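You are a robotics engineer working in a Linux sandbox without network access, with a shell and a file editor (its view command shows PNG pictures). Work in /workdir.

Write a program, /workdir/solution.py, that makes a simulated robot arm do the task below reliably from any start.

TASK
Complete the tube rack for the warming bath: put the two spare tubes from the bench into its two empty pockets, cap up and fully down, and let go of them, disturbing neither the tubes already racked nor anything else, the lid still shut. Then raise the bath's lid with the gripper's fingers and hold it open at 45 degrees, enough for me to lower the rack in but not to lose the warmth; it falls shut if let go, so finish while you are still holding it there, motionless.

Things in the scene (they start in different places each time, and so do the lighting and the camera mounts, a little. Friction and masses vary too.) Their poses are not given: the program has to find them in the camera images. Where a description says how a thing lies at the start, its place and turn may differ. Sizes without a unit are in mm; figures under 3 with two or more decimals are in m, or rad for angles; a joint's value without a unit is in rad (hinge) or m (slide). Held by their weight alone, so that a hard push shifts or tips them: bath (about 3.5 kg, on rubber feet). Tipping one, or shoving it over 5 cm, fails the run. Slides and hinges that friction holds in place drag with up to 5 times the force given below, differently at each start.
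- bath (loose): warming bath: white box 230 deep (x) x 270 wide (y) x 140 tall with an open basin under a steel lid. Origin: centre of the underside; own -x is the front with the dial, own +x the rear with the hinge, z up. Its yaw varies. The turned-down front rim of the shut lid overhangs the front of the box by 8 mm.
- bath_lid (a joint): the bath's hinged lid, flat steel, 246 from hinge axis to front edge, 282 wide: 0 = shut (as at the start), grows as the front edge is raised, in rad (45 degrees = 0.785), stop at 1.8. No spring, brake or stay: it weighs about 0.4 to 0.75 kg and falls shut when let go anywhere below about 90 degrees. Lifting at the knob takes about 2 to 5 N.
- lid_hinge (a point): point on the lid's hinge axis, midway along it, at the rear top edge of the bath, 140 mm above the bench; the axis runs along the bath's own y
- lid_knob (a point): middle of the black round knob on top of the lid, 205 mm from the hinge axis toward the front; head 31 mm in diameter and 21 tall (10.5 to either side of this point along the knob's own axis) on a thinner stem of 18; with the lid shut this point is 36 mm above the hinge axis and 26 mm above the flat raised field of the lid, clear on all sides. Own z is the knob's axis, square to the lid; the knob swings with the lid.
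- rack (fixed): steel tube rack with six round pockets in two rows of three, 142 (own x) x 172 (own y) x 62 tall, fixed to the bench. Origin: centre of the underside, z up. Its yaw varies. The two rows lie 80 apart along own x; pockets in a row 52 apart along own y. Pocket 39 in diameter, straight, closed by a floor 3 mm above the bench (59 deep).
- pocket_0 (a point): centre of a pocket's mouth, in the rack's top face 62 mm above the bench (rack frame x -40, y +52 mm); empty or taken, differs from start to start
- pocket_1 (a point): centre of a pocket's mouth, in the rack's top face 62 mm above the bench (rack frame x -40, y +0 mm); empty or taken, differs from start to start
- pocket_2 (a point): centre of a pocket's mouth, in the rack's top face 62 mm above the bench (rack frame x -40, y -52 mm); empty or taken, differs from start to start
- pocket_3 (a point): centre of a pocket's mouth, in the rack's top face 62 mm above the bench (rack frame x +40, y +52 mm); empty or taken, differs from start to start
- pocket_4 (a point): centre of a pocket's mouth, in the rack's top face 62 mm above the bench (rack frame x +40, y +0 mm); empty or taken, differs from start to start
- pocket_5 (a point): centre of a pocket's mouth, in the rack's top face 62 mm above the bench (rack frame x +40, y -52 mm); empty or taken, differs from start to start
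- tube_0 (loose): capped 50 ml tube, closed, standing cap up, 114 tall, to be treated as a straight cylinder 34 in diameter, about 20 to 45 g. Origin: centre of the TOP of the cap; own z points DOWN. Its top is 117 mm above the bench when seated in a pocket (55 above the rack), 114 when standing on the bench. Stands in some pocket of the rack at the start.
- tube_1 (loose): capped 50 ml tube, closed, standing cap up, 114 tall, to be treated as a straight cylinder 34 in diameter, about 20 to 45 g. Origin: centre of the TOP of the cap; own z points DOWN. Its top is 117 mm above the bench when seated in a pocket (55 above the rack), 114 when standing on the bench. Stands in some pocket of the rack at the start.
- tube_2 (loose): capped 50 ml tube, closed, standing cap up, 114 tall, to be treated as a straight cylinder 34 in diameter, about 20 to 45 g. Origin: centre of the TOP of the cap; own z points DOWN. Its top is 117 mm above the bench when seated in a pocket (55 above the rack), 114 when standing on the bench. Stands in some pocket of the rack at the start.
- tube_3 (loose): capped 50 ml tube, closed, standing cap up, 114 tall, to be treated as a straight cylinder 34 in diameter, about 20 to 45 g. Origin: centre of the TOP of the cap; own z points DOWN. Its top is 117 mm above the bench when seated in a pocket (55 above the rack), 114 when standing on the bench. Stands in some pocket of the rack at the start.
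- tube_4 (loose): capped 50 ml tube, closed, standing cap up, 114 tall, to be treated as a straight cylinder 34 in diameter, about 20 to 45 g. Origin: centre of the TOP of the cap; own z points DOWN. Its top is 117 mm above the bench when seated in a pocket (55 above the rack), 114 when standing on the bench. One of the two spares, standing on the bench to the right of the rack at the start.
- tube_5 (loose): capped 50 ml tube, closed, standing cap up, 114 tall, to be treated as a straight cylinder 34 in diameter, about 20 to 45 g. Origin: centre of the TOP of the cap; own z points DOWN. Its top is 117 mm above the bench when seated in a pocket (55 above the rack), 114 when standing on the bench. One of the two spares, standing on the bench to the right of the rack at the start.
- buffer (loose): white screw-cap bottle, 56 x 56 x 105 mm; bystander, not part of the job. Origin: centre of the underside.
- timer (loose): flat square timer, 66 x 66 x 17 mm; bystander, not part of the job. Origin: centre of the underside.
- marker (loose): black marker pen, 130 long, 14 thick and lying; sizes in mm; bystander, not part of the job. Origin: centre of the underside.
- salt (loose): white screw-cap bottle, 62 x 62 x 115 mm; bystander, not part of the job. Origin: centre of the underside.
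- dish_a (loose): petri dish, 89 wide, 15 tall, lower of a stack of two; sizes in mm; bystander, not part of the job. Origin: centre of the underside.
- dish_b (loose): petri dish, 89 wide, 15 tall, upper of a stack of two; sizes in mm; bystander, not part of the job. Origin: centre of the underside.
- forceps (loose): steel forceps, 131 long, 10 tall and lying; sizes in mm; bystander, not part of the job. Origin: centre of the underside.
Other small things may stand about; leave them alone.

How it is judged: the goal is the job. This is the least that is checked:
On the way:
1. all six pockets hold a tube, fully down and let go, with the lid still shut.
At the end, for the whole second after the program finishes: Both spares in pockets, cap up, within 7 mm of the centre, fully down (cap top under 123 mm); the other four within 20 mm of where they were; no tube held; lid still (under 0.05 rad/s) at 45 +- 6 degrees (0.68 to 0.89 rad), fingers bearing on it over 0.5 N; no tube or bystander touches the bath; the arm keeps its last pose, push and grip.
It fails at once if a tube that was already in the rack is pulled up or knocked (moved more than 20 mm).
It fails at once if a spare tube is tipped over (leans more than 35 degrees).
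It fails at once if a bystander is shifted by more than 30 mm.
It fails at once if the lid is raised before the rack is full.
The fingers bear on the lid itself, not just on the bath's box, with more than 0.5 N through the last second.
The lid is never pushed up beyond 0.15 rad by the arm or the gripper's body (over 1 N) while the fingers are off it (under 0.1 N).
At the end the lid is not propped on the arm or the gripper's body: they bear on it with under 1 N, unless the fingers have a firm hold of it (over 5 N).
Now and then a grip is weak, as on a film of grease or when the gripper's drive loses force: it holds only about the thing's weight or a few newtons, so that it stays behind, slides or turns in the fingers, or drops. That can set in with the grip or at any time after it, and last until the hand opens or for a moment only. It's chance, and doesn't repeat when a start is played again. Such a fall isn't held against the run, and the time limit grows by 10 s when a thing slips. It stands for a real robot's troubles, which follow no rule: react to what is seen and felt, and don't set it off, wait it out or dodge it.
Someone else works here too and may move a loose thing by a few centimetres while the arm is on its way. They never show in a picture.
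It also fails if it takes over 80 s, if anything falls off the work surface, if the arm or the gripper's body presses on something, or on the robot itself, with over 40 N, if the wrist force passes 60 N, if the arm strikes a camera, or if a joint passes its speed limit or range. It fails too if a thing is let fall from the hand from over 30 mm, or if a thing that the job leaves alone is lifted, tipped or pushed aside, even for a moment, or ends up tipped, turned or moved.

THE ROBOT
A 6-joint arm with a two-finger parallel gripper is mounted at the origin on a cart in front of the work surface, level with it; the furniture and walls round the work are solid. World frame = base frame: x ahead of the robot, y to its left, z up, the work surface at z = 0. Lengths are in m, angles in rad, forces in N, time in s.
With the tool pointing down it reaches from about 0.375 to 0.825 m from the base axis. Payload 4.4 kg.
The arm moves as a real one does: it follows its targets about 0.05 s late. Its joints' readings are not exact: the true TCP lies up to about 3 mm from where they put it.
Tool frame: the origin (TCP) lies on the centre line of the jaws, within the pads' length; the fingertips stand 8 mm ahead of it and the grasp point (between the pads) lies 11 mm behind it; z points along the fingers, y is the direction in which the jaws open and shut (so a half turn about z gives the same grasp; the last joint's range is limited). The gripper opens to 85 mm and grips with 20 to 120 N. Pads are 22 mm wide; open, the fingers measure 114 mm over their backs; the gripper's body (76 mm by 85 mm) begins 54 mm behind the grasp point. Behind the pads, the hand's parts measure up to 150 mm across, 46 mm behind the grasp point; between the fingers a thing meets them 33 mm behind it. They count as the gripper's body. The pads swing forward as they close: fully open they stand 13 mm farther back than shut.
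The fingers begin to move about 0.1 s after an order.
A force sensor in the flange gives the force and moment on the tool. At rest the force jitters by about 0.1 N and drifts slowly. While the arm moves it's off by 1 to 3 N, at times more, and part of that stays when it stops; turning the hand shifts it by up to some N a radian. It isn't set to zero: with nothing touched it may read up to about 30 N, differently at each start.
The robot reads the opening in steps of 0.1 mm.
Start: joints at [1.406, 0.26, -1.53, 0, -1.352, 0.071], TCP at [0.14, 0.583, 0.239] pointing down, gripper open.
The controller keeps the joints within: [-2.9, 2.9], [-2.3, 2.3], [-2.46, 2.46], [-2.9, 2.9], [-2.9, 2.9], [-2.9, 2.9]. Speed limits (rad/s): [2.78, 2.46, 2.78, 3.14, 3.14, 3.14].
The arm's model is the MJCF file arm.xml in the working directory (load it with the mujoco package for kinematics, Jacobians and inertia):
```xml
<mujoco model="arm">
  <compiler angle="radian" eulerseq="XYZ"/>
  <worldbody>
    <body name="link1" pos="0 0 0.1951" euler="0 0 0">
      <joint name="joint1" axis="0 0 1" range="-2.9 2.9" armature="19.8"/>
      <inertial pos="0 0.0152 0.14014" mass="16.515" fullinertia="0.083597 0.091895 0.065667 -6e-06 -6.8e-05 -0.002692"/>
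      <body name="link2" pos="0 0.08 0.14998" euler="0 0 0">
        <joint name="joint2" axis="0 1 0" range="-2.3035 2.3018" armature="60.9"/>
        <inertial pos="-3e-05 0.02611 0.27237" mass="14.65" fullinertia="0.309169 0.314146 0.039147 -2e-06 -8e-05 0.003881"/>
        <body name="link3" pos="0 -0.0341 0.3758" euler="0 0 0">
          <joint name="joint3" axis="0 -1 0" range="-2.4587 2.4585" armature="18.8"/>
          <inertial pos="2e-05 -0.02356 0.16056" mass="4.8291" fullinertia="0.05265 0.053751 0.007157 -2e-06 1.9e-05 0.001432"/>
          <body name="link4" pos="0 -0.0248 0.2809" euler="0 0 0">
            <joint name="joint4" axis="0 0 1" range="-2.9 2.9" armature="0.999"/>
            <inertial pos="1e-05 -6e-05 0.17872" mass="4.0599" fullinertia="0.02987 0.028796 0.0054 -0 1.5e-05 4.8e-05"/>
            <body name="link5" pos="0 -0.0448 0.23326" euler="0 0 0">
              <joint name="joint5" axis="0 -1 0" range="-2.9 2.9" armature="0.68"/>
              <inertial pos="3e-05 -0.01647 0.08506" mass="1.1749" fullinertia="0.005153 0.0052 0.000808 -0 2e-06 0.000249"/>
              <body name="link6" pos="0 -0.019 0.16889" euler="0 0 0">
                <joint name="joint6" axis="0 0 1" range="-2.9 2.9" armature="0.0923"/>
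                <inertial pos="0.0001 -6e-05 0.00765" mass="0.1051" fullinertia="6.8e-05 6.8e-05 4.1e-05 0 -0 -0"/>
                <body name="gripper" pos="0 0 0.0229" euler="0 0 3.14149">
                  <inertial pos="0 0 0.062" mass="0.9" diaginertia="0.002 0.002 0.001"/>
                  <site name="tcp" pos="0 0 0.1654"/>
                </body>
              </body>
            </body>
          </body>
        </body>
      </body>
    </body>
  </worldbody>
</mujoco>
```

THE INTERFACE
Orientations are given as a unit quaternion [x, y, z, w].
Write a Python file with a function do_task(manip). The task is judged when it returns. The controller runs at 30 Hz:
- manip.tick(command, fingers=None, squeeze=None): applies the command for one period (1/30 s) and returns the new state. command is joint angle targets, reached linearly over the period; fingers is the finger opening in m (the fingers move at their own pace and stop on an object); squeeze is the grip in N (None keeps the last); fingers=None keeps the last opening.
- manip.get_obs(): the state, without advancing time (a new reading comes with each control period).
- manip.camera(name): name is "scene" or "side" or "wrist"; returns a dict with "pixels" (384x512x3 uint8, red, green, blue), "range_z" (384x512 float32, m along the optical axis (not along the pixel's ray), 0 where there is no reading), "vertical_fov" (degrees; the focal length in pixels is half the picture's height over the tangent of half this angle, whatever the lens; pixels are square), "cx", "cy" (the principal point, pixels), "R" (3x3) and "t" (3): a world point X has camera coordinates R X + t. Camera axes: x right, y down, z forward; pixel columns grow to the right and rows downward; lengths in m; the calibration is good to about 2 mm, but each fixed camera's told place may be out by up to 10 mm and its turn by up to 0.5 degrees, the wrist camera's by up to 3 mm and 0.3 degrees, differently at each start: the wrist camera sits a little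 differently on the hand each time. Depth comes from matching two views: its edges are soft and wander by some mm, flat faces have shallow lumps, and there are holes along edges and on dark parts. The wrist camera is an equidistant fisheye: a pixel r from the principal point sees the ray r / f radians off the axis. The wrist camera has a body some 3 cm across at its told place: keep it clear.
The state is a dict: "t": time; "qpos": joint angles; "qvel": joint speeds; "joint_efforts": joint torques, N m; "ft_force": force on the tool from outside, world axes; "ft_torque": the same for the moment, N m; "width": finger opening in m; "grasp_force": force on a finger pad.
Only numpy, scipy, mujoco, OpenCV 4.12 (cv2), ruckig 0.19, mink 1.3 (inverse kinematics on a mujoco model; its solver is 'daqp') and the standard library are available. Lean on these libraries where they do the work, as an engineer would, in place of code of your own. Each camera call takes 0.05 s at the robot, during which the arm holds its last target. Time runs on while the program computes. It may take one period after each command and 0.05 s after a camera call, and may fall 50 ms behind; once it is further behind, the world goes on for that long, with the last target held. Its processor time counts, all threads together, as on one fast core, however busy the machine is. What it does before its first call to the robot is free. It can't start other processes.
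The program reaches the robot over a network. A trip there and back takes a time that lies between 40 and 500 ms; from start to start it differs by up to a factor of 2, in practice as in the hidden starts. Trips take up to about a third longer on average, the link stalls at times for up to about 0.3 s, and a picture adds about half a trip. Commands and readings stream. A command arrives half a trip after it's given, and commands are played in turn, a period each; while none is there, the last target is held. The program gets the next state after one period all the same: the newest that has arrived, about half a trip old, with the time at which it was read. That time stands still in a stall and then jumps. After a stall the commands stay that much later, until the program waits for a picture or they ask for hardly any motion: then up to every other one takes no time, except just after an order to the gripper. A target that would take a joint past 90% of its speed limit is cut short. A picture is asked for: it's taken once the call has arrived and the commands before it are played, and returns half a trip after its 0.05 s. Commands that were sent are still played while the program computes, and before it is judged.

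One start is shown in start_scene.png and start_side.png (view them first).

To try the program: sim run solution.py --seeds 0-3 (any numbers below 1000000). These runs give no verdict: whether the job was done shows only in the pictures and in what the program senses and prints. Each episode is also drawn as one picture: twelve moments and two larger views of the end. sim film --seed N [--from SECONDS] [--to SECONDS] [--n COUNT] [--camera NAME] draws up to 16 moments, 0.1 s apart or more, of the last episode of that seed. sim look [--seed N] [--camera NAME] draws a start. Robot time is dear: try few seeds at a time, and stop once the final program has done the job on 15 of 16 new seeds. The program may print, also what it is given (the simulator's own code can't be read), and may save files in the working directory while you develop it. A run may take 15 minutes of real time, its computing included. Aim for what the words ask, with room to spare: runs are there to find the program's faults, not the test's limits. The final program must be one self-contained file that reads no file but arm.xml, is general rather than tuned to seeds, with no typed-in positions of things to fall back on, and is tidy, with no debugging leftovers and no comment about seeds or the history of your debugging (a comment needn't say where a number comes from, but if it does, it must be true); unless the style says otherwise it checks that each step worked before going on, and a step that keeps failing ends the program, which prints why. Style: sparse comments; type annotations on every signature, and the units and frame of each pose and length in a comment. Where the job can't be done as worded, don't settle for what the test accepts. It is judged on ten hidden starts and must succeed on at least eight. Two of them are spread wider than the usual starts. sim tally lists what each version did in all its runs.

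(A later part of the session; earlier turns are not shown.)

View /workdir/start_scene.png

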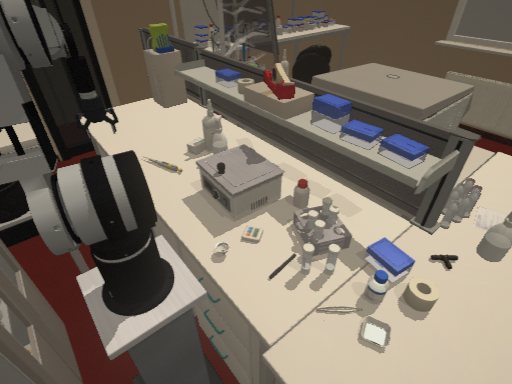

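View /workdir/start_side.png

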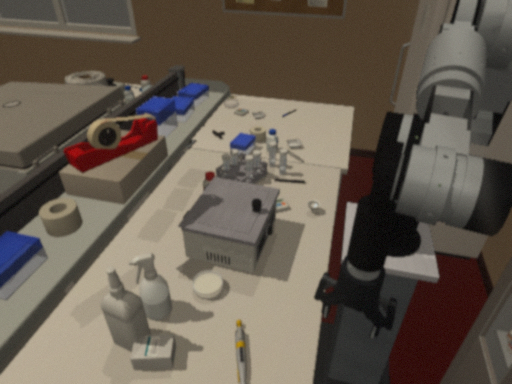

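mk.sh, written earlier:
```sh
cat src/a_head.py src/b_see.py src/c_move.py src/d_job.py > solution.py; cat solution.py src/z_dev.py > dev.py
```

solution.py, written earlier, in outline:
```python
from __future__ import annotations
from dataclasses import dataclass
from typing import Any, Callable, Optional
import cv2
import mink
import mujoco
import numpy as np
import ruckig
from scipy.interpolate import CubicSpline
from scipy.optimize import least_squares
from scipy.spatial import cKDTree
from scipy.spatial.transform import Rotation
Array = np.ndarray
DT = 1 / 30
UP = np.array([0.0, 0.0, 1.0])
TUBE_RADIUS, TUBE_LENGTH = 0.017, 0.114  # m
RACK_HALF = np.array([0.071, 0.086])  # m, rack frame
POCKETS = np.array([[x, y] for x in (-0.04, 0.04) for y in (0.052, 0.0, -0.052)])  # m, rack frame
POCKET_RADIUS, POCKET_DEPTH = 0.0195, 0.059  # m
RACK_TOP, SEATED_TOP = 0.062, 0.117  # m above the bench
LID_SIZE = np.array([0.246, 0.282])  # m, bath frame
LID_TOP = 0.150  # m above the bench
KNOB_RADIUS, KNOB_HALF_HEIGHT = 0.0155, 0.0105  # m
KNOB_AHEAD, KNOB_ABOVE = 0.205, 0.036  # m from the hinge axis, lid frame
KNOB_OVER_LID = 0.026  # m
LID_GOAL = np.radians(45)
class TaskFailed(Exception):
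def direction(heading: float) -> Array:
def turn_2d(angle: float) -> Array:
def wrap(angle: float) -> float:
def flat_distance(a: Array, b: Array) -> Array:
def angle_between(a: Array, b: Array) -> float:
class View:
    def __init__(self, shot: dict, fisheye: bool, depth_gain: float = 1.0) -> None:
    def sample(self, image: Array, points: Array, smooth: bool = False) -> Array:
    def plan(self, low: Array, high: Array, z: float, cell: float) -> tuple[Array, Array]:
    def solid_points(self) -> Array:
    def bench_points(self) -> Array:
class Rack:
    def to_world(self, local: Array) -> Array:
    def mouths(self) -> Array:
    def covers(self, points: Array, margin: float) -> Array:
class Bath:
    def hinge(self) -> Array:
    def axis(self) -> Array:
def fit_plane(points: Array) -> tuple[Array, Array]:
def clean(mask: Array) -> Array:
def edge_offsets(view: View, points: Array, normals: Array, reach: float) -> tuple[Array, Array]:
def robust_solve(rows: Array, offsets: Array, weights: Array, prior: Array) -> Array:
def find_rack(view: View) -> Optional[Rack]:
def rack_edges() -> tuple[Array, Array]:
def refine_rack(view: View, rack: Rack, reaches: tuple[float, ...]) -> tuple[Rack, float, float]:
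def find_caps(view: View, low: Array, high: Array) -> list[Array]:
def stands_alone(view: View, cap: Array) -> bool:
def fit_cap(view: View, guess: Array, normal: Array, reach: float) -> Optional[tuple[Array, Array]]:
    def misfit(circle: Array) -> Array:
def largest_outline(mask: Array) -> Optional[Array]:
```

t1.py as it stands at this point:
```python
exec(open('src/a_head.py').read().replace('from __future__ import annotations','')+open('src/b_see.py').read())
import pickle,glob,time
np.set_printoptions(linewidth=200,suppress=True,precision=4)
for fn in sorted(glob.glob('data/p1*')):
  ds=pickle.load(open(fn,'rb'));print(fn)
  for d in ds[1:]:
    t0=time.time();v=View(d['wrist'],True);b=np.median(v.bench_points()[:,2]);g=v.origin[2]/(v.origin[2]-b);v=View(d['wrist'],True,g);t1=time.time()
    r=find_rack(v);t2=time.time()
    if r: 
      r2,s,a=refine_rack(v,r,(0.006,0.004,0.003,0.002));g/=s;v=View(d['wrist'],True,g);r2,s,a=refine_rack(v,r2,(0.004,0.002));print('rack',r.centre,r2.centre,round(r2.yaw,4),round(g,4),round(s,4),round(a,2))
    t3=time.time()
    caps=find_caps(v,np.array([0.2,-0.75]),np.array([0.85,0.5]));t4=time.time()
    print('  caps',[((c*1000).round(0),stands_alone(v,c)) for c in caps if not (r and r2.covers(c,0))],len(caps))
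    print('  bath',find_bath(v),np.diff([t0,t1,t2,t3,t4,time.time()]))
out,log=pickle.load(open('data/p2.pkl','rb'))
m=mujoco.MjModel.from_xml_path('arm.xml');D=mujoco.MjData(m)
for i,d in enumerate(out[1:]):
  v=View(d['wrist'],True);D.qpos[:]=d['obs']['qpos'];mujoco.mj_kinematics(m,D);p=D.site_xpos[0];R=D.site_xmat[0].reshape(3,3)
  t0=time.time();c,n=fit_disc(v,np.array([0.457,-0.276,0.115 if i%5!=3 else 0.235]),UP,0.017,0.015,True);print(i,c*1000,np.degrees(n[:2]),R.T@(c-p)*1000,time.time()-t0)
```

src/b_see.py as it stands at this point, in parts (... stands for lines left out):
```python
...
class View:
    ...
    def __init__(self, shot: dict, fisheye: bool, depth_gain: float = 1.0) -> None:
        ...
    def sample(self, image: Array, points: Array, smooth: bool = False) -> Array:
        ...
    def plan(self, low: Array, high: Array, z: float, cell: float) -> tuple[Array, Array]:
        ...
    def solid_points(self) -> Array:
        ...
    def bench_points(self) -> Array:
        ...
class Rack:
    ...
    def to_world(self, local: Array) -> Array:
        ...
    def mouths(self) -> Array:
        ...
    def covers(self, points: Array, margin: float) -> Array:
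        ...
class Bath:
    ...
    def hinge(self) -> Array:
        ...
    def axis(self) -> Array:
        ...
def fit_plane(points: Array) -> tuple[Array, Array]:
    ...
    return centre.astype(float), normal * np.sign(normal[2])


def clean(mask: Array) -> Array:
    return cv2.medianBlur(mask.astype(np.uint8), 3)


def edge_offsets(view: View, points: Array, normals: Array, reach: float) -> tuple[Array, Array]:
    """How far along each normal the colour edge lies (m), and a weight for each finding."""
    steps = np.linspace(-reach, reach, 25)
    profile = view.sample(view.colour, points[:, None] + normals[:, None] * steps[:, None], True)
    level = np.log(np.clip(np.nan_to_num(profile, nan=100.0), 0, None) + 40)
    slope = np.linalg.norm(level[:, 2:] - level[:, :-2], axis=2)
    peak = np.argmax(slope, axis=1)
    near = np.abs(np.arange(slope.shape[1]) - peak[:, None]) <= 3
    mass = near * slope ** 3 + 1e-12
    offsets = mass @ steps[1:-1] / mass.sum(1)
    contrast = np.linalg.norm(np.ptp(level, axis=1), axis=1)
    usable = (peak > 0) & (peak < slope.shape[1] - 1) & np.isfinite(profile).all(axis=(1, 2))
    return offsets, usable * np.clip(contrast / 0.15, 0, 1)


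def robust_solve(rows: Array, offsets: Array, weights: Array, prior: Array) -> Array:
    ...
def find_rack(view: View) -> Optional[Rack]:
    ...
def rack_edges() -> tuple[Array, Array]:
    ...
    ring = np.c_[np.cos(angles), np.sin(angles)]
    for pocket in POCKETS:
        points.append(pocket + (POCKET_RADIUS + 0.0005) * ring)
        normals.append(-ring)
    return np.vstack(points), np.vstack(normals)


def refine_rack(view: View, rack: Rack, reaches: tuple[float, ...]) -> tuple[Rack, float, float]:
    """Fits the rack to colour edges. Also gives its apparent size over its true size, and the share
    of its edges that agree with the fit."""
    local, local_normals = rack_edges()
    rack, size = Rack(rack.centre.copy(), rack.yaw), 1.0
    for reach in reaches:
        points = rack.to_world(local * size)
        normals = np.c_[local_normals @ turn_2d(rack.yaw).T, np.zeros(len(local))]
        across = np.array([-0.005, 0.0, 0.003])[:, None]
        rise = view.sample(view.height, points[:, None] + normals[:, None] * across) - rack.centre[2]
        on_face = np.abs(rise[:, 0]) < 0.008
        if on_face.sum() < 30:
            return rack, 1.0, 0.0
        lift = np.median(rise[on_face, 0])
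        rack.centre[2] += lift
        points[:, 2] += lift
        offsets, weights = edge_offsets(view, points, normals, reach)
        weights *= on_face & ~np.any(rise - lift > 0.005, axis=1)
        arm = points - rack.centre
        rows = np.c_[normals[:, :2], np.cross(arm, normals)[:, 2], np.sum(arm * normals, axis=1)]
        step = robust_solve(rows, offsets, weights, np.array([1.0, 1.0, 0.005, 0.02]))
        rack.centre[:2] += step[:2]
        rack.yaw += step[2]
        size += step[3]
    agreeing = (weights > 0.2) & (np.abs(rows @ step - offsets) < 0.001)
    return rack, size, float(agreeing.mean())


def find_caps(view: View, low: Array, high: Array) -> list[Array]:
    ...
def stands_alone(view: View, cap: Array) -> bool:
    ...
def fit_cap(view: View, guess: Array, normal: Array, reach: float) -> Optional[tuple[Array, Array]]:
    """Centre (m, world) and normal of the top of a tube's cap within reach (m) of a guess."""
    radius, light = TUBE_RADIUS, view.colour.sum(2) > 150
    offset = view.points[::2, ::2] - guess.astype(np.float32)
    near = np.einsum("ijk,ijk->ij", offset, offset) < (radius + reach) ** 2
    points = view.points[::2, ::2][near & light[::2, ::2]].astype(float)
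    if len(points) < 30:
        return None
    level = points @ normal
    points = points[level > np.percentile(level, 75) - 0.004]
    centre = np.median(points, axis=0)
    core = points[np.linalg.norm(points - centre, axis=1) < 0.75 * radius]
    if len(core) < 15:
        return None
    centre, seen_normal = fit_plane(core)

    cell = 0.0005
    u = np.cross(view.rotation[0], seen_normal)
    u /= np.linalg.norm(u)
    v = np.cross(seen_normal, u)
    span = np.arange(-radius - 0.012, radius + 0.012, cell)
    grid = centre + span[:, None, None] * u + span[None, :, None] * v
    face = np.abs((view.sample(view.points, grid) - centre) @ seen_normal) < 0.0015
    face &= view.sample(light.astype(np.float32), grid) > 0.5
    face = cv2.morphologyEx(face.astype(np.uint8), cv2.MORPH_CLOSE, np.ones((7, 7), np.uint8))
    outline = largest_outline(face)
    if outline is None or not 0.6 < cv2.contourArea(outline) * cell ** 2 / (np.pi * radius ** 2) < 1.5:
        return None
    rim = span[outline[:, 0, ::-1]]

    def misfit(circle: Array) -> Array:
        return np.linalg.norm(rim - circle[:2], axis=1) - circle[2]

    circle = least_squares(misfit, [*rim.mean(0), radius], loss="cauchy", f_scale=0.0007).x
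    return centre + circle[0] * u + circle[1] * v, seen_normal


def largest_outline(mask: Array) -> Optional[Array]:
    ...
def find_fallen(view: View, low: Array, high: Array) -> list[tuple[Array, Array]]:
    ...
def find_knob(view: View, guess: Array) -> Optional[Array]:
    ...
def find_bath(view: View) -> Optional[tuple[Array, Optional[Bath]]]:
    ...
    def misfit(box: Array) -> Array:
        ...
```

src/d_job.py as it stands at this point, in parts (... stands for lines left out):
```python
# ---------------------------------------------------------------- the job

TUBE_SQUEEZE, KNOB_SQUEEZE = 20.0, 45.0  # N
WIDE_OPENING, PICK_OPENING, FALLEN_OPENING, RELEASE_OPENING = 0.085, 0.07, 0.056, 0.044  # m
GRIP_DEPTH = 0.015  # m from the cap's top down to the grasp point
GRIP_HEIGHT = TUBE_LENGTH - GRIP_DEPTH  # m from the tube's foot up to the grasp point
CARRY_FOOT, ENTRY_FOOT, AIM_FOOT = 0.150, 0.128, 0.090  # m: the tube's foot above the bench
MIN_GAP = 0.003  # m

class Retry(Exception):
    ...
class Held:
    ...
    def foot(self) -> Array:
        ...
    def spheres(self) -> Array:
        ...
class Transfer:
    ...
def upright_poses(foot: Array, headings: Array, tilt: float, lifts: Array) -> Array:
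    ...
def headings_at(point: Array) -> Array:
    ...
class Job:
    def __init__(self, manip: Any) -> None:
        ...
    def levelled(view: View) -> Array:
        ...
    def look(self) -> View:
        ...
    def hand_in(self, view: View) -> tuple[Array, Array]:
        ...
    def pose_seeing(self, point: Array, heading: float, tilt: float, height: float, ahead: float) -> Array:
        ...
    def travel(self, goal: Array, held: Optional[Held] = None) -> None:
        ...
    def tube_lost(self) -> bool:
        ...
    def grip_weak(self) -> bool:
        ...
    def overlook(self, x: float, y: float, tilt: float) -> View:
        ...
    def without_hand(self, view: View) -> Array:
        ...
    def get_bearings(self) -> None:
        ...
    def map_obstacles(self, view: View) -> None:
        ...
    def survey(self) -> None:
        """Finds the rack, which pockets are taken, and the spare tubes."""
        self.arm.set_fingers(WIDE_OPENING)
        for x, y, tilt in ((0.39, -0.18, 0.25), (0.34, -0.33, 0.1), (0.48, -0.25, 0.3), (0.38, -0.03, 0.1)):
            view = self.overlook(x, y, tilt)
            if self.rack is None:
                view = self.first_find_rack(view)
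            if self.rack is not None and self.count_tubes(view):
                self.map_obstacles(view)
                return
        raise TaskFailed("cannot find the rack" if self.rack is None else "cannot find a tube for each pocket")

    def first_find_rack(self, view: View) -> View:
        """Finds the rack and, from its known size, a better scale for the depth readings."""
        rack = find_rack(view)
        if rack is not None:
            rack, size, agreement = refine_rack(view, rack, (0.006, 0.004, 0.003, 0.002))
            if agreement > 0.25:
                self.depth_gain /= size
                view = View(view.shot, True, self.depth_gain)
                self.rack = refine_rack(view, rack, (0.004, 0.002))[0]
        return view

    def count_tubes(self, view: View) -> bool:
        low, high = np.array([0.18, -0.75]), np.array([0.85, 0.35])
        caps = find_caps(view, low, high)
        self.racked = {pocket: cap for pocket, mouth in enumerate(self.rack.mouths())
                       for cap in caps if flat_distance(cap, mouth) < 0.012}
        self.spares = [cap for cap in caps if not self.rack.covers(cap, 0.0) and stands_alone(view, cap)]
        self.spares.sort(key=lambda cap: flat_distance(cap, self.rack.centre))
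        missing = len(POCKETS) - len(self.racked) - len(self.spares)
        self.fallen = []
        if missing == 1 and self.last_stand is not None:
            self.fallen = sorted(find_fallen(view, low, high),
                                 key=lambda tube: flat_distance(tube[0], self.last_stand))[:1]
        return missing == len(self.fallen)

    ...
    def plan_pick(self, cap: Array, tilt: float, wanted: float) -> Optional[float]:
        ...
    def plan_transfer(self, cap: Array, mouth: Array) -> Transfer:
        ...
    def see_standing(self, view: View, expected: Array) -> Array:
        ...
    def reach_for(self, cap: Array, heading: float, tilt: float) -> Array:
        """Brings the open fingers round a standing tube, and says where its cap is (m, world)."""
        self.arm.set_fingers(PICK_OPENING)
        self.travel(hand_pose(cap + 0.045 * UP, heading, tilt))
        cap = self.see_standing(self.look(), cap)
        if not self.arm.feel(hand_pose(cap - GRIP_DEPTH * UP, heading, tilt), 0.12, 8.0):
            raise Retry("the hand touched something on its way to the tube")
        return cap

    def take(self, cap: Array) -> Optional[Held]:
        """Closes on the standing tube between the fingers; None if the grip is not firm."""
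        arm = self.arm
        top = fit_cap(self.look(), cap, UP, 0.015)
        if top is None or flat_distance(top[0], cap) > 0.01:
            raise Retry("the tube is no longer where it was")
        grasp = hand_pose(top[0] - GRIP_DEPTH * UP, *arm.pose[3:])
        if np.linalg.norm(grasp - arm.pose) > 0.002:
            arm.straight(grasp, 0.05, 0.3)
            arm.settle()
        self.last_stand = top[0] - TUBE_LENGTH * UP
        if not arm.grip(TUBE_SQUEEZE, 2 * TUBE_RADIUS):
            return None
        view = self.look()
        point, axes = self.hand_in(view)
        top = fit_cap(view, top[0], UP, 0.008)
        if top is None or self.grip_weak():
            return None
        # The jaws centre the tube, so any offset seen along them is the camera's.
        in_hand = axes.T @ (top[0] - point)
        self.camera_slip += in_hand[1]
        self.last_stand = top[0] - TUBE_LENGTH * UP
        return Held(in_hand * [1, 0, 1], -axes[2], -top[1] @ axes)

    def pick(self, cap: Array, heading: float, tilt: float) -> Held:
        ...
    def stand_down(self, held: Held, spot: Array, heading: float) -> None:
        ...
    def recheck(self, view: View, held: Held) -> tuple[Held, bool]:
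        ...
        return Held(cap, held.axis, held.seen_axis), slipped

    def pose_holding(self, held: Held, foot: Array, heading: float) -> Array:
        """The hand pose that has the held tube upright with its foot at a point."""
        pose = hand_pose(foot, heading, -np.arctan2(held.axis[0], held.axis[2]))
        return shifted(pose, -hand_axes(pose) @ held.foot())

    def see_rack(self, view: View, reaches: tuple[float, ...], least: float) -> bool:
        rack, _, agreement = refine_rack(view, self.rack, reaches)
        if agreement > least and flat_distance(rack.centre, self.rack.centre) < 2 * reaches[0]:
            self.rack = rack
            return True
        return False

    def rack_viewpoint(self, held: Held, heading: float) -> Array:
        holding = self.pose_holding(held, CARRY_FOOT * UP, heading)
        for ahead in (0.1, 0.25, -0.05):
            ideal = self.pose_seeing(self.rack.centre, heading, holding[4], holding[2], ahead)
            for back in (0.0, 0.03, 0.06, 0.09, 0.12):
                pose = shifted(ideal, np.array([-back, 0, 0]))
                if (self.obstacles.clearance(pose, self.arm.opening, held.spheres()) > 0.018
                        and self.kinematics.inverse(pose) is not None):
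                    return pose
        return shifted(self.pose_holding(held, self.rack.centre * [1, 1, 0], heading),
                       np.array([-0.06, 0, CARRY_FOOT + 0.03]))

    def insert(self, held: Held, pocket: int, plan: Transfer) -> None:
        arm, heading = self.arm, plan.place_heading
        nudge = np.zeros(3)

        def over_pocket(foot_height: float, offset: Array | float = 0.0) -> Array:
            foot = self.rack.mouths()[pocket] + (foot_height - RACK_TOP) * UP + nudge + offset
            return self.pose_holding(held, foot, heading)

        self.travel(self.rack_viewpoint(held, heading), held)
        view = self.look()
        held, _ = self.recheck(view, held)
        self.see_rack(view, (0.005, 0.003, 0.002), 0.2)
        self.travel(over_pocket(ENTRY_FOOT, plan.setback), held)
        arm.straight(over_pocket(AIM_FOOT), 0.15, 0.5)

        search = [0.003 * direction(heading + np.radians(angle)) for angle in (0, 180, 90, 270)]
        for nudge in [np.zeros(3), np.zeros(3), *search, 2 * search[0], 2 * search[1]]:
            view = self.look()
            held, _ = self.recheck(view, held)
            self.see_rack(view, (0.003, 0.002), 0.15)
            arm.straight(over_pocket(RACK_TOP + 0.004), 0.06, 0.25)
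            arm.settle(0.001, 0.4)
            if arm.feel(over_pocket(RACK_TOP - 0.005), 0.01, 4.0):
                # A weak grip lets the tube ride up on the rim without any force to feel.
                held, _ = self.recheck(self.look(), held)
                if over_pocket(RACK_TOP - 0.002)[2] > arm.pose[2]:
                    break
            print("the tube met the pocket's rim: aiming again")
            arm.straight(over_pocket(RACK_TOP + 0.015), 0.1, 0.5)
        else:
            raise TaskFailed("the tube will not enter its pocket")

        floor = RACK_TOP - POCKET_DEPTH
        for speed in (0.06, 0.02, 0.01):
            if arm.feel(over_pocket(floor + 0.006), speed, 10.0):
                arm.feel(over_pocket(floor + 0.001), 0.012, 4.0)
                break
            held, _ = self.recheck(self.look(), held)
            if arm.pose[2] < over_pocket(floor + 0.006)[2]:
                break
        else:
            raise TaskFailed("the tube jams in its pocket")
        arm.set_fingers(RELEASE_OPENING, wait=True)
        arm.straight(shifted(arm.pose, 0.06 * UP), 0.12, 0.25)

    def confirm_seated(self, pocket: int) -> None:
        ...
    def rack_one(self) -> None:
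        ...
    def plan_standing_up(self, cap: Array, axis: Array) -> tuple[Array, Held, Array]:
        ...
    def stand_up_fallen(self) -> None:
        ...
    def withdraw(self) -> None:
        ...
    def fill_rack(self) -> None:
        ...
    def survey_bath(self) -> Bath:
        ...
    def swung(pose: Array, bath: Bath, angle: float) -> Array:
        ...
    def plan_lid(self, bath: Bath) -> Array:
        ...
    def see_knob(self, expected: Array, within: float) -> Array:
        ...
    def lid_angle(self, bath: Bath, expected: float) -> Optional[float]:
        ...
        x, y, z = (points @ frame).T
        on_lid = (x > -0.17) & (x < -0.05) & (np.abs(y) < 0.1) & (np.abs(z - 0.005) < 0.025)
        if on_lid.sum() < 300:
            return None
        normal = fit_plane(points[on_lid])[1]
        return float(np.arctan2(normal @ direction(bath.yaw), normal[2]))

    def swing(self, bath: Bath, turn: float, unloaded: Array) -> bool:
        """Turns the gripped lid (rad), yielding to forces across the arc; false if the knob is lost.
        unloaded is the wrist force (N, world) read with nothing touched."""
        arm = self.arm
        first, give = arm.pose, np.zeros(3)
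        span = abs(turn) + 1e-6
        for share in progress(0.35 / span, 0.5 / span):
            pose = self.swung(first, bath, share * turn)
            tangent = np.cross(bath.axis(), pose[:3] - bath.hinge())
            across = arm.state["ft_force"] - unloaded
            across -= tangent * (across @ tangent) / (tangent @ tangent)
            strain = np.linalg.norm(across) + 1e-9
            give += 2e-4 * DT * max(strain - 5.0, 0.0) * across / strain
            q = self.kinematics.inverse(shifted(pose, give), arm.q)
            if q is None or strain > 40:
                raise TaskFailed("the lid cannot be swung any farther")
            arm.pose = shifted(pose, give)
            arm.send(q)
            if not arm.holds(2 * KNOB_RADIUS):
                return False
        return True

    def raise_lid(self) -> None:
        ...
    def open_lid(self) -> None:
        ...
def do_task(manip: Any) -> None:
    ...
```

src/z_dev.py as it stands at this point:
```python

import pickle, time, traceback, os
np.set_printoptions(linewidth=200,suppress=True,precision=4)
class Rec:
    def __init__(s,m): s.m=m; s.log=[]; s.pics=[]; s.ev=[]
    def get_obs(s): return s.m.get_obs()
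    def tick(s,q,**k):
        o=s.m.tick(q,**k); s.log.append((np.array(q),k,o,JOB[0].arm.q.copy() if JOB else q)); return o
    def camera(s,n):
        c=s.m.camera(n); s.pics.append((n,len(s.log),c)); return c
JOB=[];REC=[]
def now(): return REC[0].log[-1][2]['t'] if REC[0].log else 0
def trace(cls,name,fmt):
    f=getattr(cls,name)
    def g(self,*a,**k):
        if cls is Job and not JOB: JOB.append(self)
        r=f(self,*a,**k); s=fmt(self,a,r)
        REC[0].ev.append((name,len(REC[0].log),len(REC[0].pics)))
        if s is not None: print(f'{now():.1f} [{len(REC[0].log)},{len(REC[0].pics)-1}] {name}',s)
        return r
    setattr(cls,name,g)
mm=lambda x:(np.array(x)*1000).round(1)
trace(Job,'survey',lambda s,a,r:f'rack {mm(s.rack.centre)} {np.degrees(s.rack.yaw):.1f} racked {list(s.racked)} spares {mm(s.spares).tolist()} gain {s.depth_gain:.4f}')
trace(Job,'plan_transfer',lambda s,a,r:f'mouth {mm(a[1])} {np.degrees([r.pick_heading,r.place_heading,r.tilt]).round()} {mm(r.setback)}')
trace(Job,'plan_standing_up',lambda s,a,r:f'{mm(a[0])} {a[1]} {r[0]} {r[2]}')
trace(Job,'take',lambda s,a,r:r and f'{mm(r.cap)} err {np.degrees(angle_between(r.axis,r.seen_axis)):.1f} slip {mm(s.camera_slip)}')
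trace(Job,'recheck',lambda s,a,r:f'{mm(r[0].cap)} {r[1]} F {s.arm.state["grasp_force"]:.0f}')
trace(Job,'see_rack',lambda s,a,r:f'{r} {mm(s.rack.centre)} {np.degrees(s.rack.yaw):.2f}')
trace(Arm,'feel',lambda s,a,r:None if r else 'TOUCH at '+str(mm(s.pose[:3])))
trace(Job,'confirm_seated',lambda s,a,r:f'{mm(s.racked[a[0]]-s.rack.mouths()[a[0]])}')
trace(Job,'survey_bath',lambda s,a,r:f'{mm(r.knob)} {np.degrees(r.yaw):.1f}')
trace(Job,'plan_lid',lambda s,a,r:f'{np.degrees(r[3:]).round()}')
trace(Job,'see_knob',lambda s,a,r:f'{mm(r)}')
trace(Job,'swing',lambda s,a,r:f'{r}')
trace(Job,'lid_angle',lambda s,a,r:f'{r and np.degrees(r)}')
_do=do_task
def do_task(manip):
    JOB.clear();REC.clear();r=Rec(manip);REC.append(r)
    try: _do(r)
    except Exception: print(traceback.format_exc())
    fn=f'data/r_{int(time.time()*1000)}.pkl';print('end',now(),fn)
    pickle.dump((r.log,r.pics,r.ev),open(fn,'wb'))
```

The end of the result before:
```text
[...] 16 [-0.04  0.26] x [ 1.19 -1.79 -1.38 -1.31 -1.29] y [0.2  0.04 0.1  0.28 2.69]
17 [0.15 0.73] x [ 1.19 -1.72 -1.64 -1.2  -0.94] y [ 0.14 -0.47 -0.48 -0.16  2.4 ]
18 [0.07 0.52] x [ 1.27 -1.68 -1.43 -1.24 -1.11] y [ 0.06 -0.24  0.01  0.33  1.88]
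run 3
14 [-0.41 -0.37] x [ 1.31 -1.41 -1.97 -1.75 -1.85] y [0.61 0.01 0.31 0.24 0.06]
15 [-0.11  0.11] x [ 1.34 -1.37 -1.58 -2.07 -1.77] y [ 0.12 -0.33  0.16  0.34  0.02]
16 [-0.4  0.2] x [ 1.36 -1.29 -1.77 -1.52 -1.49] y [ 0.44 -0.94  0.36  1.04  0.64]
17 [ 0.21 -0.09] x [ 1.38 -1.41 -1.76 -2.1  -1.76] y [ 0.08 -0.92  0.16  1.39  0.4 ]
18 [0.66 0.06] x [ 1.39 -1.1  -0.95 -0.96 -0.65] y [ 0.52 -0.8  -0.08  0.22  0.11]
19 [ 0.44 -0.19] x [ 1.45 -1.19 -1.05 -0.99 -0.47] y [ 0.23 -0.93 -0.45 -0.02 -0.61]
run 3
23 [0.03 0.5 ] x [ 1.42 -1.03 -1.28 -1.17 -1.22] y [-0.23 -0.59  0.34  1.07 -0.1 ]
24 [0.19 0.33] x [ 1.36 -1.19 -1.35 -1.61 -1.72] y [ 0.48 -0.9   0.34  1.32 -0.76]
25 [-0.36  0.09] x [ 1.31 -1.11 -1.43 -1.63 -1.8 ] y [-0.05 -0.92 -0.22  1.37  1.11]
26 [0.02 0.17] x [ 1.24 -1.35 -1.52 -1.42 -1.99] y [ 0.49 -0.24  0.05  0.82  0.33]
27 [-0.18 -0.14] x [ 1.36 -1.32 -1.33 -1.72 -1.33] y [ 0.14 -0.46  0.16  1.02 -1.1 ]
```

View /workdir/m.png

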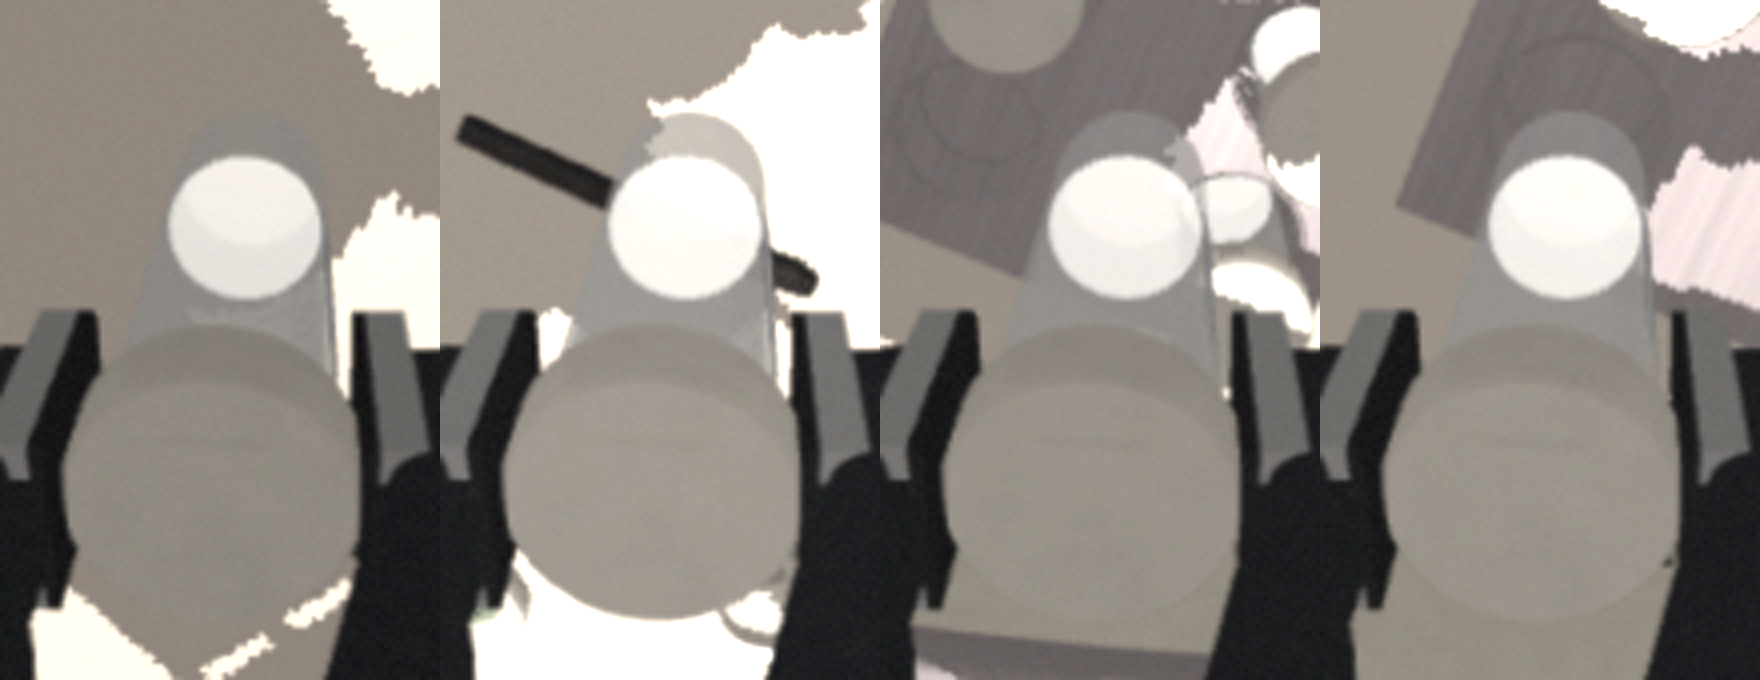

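```bash
cd /workdir; python - <<'E'
s=open('src/b_see.py').read()
s=s.replace('''    rim = span[outline[:, 0, ::-1]]

''','''    # The outline's own depth places it better than the plane does, as part of it lies on the cap's side.
    rim = (seen[outline[:, 0, 1], outline[:, 0, 0]] - centre) @ np.c_[u, v]
    rim = rim[np.isfinite(rim[:, 0])]

''').replace('''    face = np.abs((view.sample(view.points, grid) - centre) @ seen_normal) < 0.0015
''','''    seen = view.sample(view.points, grid)
    face = np.abs((seen - centre) @ seen_normal) < 0.0015
''')
s=s.replace('''def refine_rack(view: View, rack: Rack, reaches: tuple[float, ...]) -> tuple[Rack, float, float]:
    """Fits the rack to colour edges. Also gives its apparent size over its true size, and the share
    of its edges that agree with the fit."""''','''def refine_rack(view: View, rack: Rack, reaches: tuple[float, ...]) -> tuple[Rack, float]:
    """Fits the rack to colour edges, sought within each reach (m) in turn. Also gives the share of
    its edges that agree with the fit."""''').replace('return rack, 1.0, 0.0','return rack, 0.0').replace('return rack, size, float','return rack, float')
open('src/b_see.py','w').write(s)
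E
sh mk.sh; cat > t7.py <<'E'
from solution import *
import pickle,glob
np.set_printoptions(suppress=True,precision=2,linewidth=200)
K=Kinematics();ims=[]
for fi,groups in ((0,[(6,7,8,9),(13,14,15,16)]),(1,[(13,14,15,16)]),(2,[(8,9,10,11),(15,16,17,18)]),(3,[(14,15,16,17,18,19),(23,24,25,26,27)])):
  log,pics,ev=pickle.load(open(sorted(glob.glob('data/r_*'))[fi],'rb'))
  c=pics[0][2];p,A=K.forward(log[0][2]['qpos']);CA=A.T@c['R'].T;CP=A.T@(-c['R'].T@c['t']-p)
  for g in groups:
    out=[]
    for i in g:
      v=View(pics[i][2],True);A=v.rotation.T@CA.T;p=v.origin-A@CP
      cap,n=fit_cap(v,p+0.015*UP,UP,0.01)
      Q=(v.solid_points()-cap)@A*1000
      S=Q[(abs(Q[:,2]-7)<3)&(np.hypot(Q[:,0],Q[:,1])<20)&(abs(Q[:,1])<12)&(Q[:,0]>5)]
      out.append([*least_squares(lambda c:np.hypot(S[:,0]-c[0],S[:,1]-c[1])-16.7,[0,0],loss='soft_l1',f_scale=0.3).x,*((cap-p)@A*1000)[:2]])
    print(np.mean(out,0),np.std(out,0))
    print('   ',[( (r.mouths()[3]*1000).round(1).tolist(),round(a,2)) for r,a in [refine_rack(View(pics[i][2],True),refine_rack(View(pics[i][2],True),find_rack(View(pics[4 if fi==3 else 3][2],True)),(0.006,0.004,0.003))[0],(0.003,0.002)) for i in g[2:]]])
E
python t7.py
```

```text
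[-0.46  0.13  0.44 -0.12] [0.05 0.15 0.06 0.08]
    [([538.7, 41.8, 63.1], 0.46), ([538.8, 41.3, 63.1], 0.42)]
[-0.27  0.32 -0.42 -0.21] [0.15 0.21 0.17 0.08]
    [([538.3, 41.8, 63.3], 0.41), ([538.1, 42.5, 63.5], 0.31)]
[-0.41 -0.04 -0.01  2.84] [0.08 0.29 0.08 0.06]
    [([683.8, -107.5, 66.5], 0.42), ([681.9, -104.7, 65.0], 0.21)]
[-0.41 -0.25  0.03  2.36] [0.11 0.23 0.15 0.06]
    [([589.6, -40.0, 61.4], 0.37), ([590.5, -40.3, 61.6], 0.33)]
[-0.36 -0.14 -0.24  2.21] [0.11 0.13 0.11 0.02]
    [([592.9, -44.3, 61.6], 0.45), ([592.8, -44.8, 61.6], 0.39)]
[-0.33  0.12 -0.52  2.05] [0.14 0.19 0.13 0.04]
    [([579.8, -28.6, 64.3], 0.44), ([580.1, -28.0, 64.0], 0.47), ([580.1, -27.8, 63.9], 0.46), ([580.1, -28.2, 63.8], 0.46)]
[-0.45 -0.   -0.15  2.05] [0.07 0.29 0.07 0.08]
    [([580.2, -29.1, 64.2], 0.37), ([580.3, -28.4, 64.3], 0.32), ([580.6, -28.7, 64.2], 0.25)]
```

```bash
cd /workdir; python - <<'E'
def between(a,b,new):
    global s
    i=s.index(a);j=s.index(b,i);s=s[:i]+new+s[j:]
s=open('src/b_see.py').read()
s=s.replace('def edge_offsets(','''def step_offsets(view: View, points: Array, normals: Array, reach: float) -> tuple[Array, Array]:
    """How far along each normal a level face drops away (m), and a weight for each finding."""
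    steps = np.linspace(-reach, reach, 25)
    rise = view.sample(view.height, points[:, None] + normals[:, None] * steps[:, None]) - points[:, 2:]
    on_face = np.abs(rise) < 0.004
    usable = on_face[:, 0] & (rise[:, -1] < -0.006) & ~np.any(rise > 0.005, axis=1)
    return (on_face.mean(1) - 0.5) * 2 * reach, usable.astype(float)


def edge_offsets(''')
s=s.replace('''    """Fits the rack to colour edges, sought within each reach (m) in turn. Also gives the share of
    its edges that agree with the fit."""''','''    """Fits the rack to its edges, sought within each reach (m) in turn: in depth while the reach is
    long, then in colour. Also gives the share of its edges that agree with the fit."""''')
s=s.replace("        offsets, weights = edge_offsets(view, points, normals, reach)\n        weights *= on_face & ~np.any(rise - lift > 0.005, axis=1)\n","""        if reach > 0.004:
            offsets, weights = step_offsets(view, points, normals, reach)
        else:
            offsets, weights = edge_offsets(view, points, normals, reach)
            weights *= on_face & ~np.any(rise - lift > 0.005, axis=1)
""").replace('view.colour.sum(2) > 150','view.colour.sum(2) > 120')
open('src/b_see.py','w').write(s)

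s=open('src/d_job.py').read()
s=s.replace('''            if self.rack is None:
                view = self.first_find_rack(view)
''','''            rough = find_rack(view) if self.rack is None else None
            if rough is not None:
                rack, agreement = refine_rack(view, rough, (0.009, 0.006, 0.003, 0.002))
                self.rack = rack if agreement > 0.2 else None
''')
between('    def first_find_rack','    def count_tubes','')
between('    def see_rack(','    def rack_viewpoint','''    def see_rack(self, view: View, reaches: tuple[float, ...]) -> None:
        """Renews the rack's pose, if the picture shows enough of it and close to where it is known to be."""
        rack, agreement = refine_rack(view, self.rack, reaches)
        if agreement > 0.2 and flat_distance(rack.mouths(), self.rack.mouths()).max() < reaches[0]:
            self.rack = rack

''')
s=s.replace('(0.005, 0.003, 0.002), 0.2)','(0.01, 0.006, 0.003, 0.002))').replace('(0.003, 0.002), 0.15)','(0.0025, 0.002))')
s=s.replace('over_pocket(floor + 0.001)','over_pocket(floor + 0.0015)')
s=s.replace('''        self.camera_slip += in_hand[1]
''','''        self.camera_slip = float(np.clip(self.camera_slip + in_hand[1], -0.005, 0.005))
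''').replace('''        return Held(in_hand * [1, 0, 1], -axes[2], -top[1] @ axes)''','''        down = -fit_plane(view.bench_points())[1] @ axes * [1, 0, 1]
        return Held(in_hand * [1, 0, 1], down / np.linalg.norm(down), -top[1] @ axes)''')
s=s.replace('''        cap = self.see_standing(self.look(), cap)
        if not self.arm.feel(hand_pose(cap - GRIP_DEPTH * UP, heading, tilt), 0.12, 8.0):
''','''        view = self.look()
        cap = self.see_standing(view, cap)
        grasp = hand_pose(cap - GRIP_DEPTH * UP, heading, tilt)
        others = thin(over_bench(view.solid_points()), 0.004)
        others = others[(others[:, 2] < cap[2] + 0.008) & (flat_distance(others, cap) > 0.03)]
        if Obstacles(others, []).clearance(grasp, PICK_OPENING) < 0:
            raise Retry("something now stands in the fingers' way")
        if not self.arm.feel(grasp, 0.12, 8.0):
''')
s=s.replace('20.0, 45.0','20.0, 40.0')
between('    def swing(','def do_task','''    def swing(self, bath: Bath, turn: float, unloaded: Array, carry_on: Callable[[], bool]) -> float:
        """Turns the gripped lid (rad) while carry_on() is true, yielding to forces across the arc, and
        says how far it turned. unloaded is the wrist force (N, world) read with nothing touched."""
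        arm = self.arm
        first, give, share = arm.pose, np.zeros(3), 0.0
        span = abs(turn) + 1e-6
        for share in np.pad(progress(0.35 / span, 0.5 / span), (0, 10), mode="edge"):
            pose = self.swung(first, bath, share * turn)
            tangent = np.cross(bath.axis(), pose[:3] - bath.hinge())
            across = arm.state["ft_force"] - unloaded
            across -= tangent * (across @ tangent) / (tangent @ tangent)
            strain = np.linalg.norm(across) + 1e-9
            give += 2e-4 * DT * max(strain - 5.0, 0.0) * across / strain
            q = self.kinematics.inverse(shifted(pose, give), arm.q)
            if q is None or strain > 45:
                raise TaskFailed("the lid cannot be swung any farther")
            arm.pose = shifted(pose, give)
            arm.send(q)
            if not carry_on():
                break
        return share * turn

    def grip_knob(self, bath: Bath) -> tuple[Bath, Array]:
        """Gives the bath as seen from close by, and the wrist force (N, world) before the grip."""
        grasp = self.plan_lid(bath)
        self.travel(shifted(grasp, 0.05 * UP))
        knob = self.see_knob(bath.knob, 0.008)
        if not self.arm.feel(shifted(grasp, knob - bath.knob), 0.08, 8.0):
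            raise Retry("the hand touched something on its way to the knob")
        self.see_knob(knob, 0.005)
        unloaded = self.arm.force()
        if not self.arm.grip(KNOB_SQUEEZE, 2 * KNOB_RADIUS):
            raise Retry("no firm grip on the knob")
        return Bath(knob, bath.yaw), unloaded

    def raise_lid(self) -> None:
        arm = self.arm
        bath, unloaded = self.grip_knob(self.survey_bath())

        def firm() -> bool:
            return arm.holds_firmly(2 * KNOB_RADIUS, KNOB_SQUEEZE)

        def holding() -> bool:
            return arm.holds(2 * KNOB_RADIUS)

        angle: Optional[float] = 0.0
        turned = 0.0
        for _ in range(5):
            turned += self.swing(bath, LID_GOAL - angle, unloaded, firm)
            angle = self.lid_angle(bath, turned)
            if angle is None or not firm() or turned - angle > np.radians(4.5):
                break
            if abs(angle - LID_GOAL) < np.radians(2):
                arm.hold(0.3)
                before, angle = angle, self.lid_angle(bath, turned)
                if angle is None or not firm() or abs(angle - before) > np.radians(0.5):
                    break
                print(f"holding the lid at {np.degrees(angle):.1f} degrees")
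                return
        if angle is not None and angle > 0.03 and holding():
            self.swing(bath, 0.02 - angle, unloaded, holding)
        raise Retry("the grip on the knob gave way")

    def open_lid(self) -> None:
        for _ in range(4):
            try:
                return self.raise_lid()
            except Retry as trouble:
                print(f"trying again: {trouble}")
                self.arm.set_fingers(PICK_OPENING, wait=True)
                if self.arm.pose[2] < 0.22:
                    self.arm.straight(shifted(self.arm.pose, 0.04 * UP), 0.2)
        raise TaskFailed("raising the lid keeps failing")


''')
open('src/d_job.py','w').write(s)
s=open('src/z_dev.py').read()
s=s.replace("f'{r} {mm(s.rack.centre)}","f'{AG[-1]:.2f} {mm(s.rack.centre)}").replace("mm=lambda","AG=[];_rr=refine_rack\ndef refine_rack(*a):\n    r=_rr(*a);AG.append(r[1]);return r\nmm=lambda")
s=s.replace("""{mm(r[0].cap)} {r[1]} F {s.arm.state["grasp_force"]:.0f}')""","""{mm(r[0].cap)} {r[1]} F {s.arm.state["grasp_force"]:.0f}' if r[1] or s.grip_weak() else None)""")
open('src/z_dev.py','w').write(s)
E
sh mk.sh; sed -i 's/(0.006,0.004,0.003))\[0\],(0.003,0.002))/(0.01,0.006,0.003,0.002))[0],(0.0025,0.002))/' t7.py; python t7.py | grep '(' ; sim run dev.py --seeds 4-7
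```

```text
    [([538.8, 41.8, 63.1], 0.46), ([538.9, 41.2, 63.1], 0.42)]
    [([538.3, 41.8, 63.3], 0.41), ([538.0, 42.4, 63.5], 0.32)]
    [([683.8, -107.4, 66.5], 0.4), ([683.9, -107.3, 65.4], 0.29)]
    [([589.6, -39.9, 61.4], 0.38), ([590.5, -40.2, 61.6], 0.33)]
    [([592.9, -44.3, 61.6], 0.45), ([592.7, -45.0, 61.6], 0.37)]
    [([579.7, -28.7, 64.3], 0.43), ([580.1, -27.9, 64.0], 0.47), ([580.1, -27.9, 63.9], 0.46), ([580.1, -28.2, 63.8], 0.47)]
    [([580.1, -29.0, 64.2], 0.4), ([580.3, -28.4, 64.3], 0.33), ([580.6, -28.8, 64.2], 0.25)]
seed 4: ran (49.75 s, 0.1 s of it while the program computed)
  peaks (forces smoothed over 0.04 s; joint_speed as a share of its limit): {'wrist_N': 31.66, 'joint_speed': 0.6}
  printed:
    4.9 [126,4] survey rack [532.  -38.1  63. ] 4.9 racked [1, 2, 4, 5] spares [[600.5, -224.7, 114.1], [539.9, -247.1, 114.6]] gain 0.9972
    4.9 [126,4] plan_transfer mouth [567.4  17.1  63. ] [-126.  -63.    0.] [-0. -0. -0.]
    10.2 [264,7] take [  0.1   0.  -15.2] err 1.2 slip 2.2
    13.0 [338,9] see_rack 0.40 [533.7 -38.8  61.7] 4.98
    14.8 [385,10] see_rack 0.41 [534.1 -38.   61. ] 4.99
    21.6 [577,12] confirm_seated [ 1.7 -0.5 55.5]
    21.6 [577,12] plan_transfer mouth [489.7  10.3  61. ] [-60. -64.   0.] [-0. -0. -0.]
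    25.6 [680,15] take [  1.1  -0.  -15. ] err 0.1 slip 2.0
    28.4 [754,17] see_rack 0.30 [533.6 -39.1  61.7] 4.81
    30.2 [802,18] see_rack 0.33 [533.4 -37.7  61.3] 4.84
    37.0 [994,20] confirm_seated [-0.8 -0.3 55.4]
    39.1 [1051,21] survey_bath [387.1 276.9 176.3] -7.7
    39.1 [1051,21] plan_lid [-8.  8.]
    40.4 [1083,22] see_knob [387.5 277.  175.8]
    42.0 [1125,23] see_knob [387.8 277.  175.6]
    46.4 [1252,23] swing 0.7853981633974483
    47.1 [1272,24] lid_angle 43.89352242812243
    48.2 [1301,25] lid_angle 43.89295355832523
    holding the lid at 43.9 degrees
    end 48.2167 data/r_1799220279847.pkl
seed 5: ran (49.88 s, 0.12 s of it while the program computed)
  peaks (forces smoothed over 0.04 s; joint_speed as a share of its limit): {'wrist_N': 29.22, 'joint_speed': 0.46}
  printed:
    4.8 [124,4] survey rack [ 569.4 -110.5   62.4] -0.1 racked [0, 1, 2, 3] spares [[559.7, -273.9, 114.4], [376.6, -332.5, 114.5]] gain 0.9931
    4.8 [124,4] plan_transfer mouth [ 609.4 -110.6   62.4] [-61. -65.   0.] [-0.  0. -0.]
    9.6 [250,7] take [  0.4   0.  -15.5] err 1.1 slip 2.7
    12.3 [321,9] see_rack 0.44 [ 567.6 -111.2   61.4] -0.46
    14.1 [368,10] see_rack 0.37 [ 567.9 -111.6   61.3] -0.43
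    21.2 [571,12] confirm_seated [ 2.3  1.7 55.4]
    21.2 [571,12] plan_transfer mouth [ 607.5 -163.9   61.3] [-56. -60.   0.] [-0.  0. -0.]
    25.6 [688,15] take [  0.5  -0.  -15.2] err 0.4 slip 2.5
    28.4 [762,17] see_rack 0.40 [ 567.8 -111.3   61.4] -0.37
    30.2 [812,18] see_rack 0.28 [ 567.8 -110.2   61.4] -0.50
    36.9 [1003,20] confirm_seated [-0.5  0.2 55.3]
    39.4 [1070,21] survey_bath [424.3 283.4 176.3] -8.6
    39.4 [1070,21] plan_lid [-9.  8.]
    40.6 [1103,22] see_knob [425.1 283.1 176.1]
    42.2 [1145,23] see_knob [424.9 282.8 176.1]
    46.6 [1271,23] swing 0.7853981633974483
    47.2 [1291,24] lid_angle 44.002268305593866
    48.4 [1320,25] lid_angle 44.00721793541935
    holding the lid at 44.0 degrees
    end 48.3667 data/r_1799220280057.pkl
seed 6: ran (46.5 s, 0.1 s of it while the program computed)
  peaks (forces smoothed over 0.04 s; joint_speed as a share of its limit): {'wrist_N': 28.83, 'joint_speed': 0.61}
  printed:
    4.7 [124,4] survey rack [ 564.7 -110.5   63.5] -21.7 racked [0, 3, 4, 5] spares [[470.0, -291.9, 115.4], [528.6, -315.3, 115.0]] gain 0.9983
    4.7 [124,4] plan_transfer mouth [527.5 -95.8  63.5] [13. 45.  0.] [-0.  0. -0.]
    9.2 [242,7] take [  0.7   0.  -16.1] err 0.4 slip 2.8
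    11.7 [309,9] see_rack 0.35 [ 565.8 -108.9   64.2] -21.93
    13.3 [353,10] see_rack 0.32 [ 566.1 -109.3   64.1] -21.86
    17.7 [477,11] feel TOUCH at [528.  -94.8 108.5]
    19.3 [524,12] confirm_seated [-0.3 -0.4 55.8]
    19.3 [524,12] plan_transfer mouth [ 509.6 -142.6   64.1] [44. 39.  0.] [-0.  0. -0.]
    22.9 [617,15] take [ -0.   -0.  -15.4] err 0.4 slip 2.7
    25.5 [687,17] see_rack 0.32 [ 565.9 -108.8   64.1] -21.89
    27.2 [733,18] see_rack 0.30 [ 565.9 -110.1   64.2] -22.08
    33.8 [924,20] confirm_seated [-0.5 -0.5 55.7]
    36.2 [991,21] survey_bath [419.5 286.8 178.1] 8.9
    36.2 [991,21] plan_lid [9. 8.]
    37.4 [1021,22] see_knob [420.6 286.5 178.7]
    38.9 [1062,23] see_knob [420.6 286.5 178.8]
    43.2 [1188,23] swing 0.7853981633974483
    43.9 [1208,24] lid_angle 43.733994073452706
    45.0 [1237,25] lid_angle 43.76172772944683
    holding the lid at 43.8 degrees
    end 45.0167 data/r_1799220282595.pkl
seed 7: ran (49.85 s, 0.12 s of it while the program computed)
  peaks (forces smoothed over 0.04 s; joint_speed as a share of its limit): {'wrist_N': 36.52, 'joint_speed': 0.5}
  printed:
    4.9 [125,4] survey rack [554.1 -92.3  62.9] -1.5 racked [0, 2, 3, 4] spares [[529.8, -227.7, 115.1], [363.3, -331.6, 115.4]] gain 0.9939
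    4.9 [125,4] plan_transfer mouth [ 592.7 -145.3   62.9] [-68. -69.   0.] [-0.  0. -0.]
    9.8 [250,7] take [  0.8   0.  -15.9] err 0.5 slip 1.1
    12.5 [320,9] see_rack 0.41 [556.  -93.2  63.1] -1.79
    14.3 [369,10] see_rack 0.27 [556.1 -92.7  63.4] -1.76
    21.1 [560,12] confirm_seated [ 1.9  0.3 55.2]
    21.1 [560,12] plan_transfer mouth [516.1 -91.5  63.4] [-67. -65.   0.] [-0.  0. -0.]
    25.2 [667,15] take [  1.    0.  -15.2] err 0.2 slip 1.1
    28.2 [746,17] see_rack 0.40 [556.  -92.6  63.2] -1.86
    30.0 [794,18] see_rack 0.31 [556.3 -93.   63.1] -1.31
    36.8 [985,20] confirm_seated [-0.7  0.1 55.8]
    39.1 [1049,21] survey_bath [465.2 306.9 177.2] -8.8
    39.1 [1049,21] plan_lid [-9. 16.]
    40.5 [1084,22] see_knob [466.1 307.2 177.3]
    42.1 [1126,23] see_knob [466.6 306.6 177.3]
    46.5 [1253,23] swing 0.7853981633974483
    47.1 [1273,24] lid_angle 43.696651107752565
    48.3 [1302,25] lid_angle 43.71406621110544
    holding the lid at 43.7 degrees
    end 48.3167 data/r_1799220282044.pkl
seed 4 drawn, picture: /workdir/pics/film_13_4.png
seed 5 drawn, picture: /workdir/pics/film_13_5.png
seed 6 drawn, picture: /workdir/pics/film_13_6.png
seed 7 drawn, picture: /workdir/pics/film_13_7.png
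4 run
```

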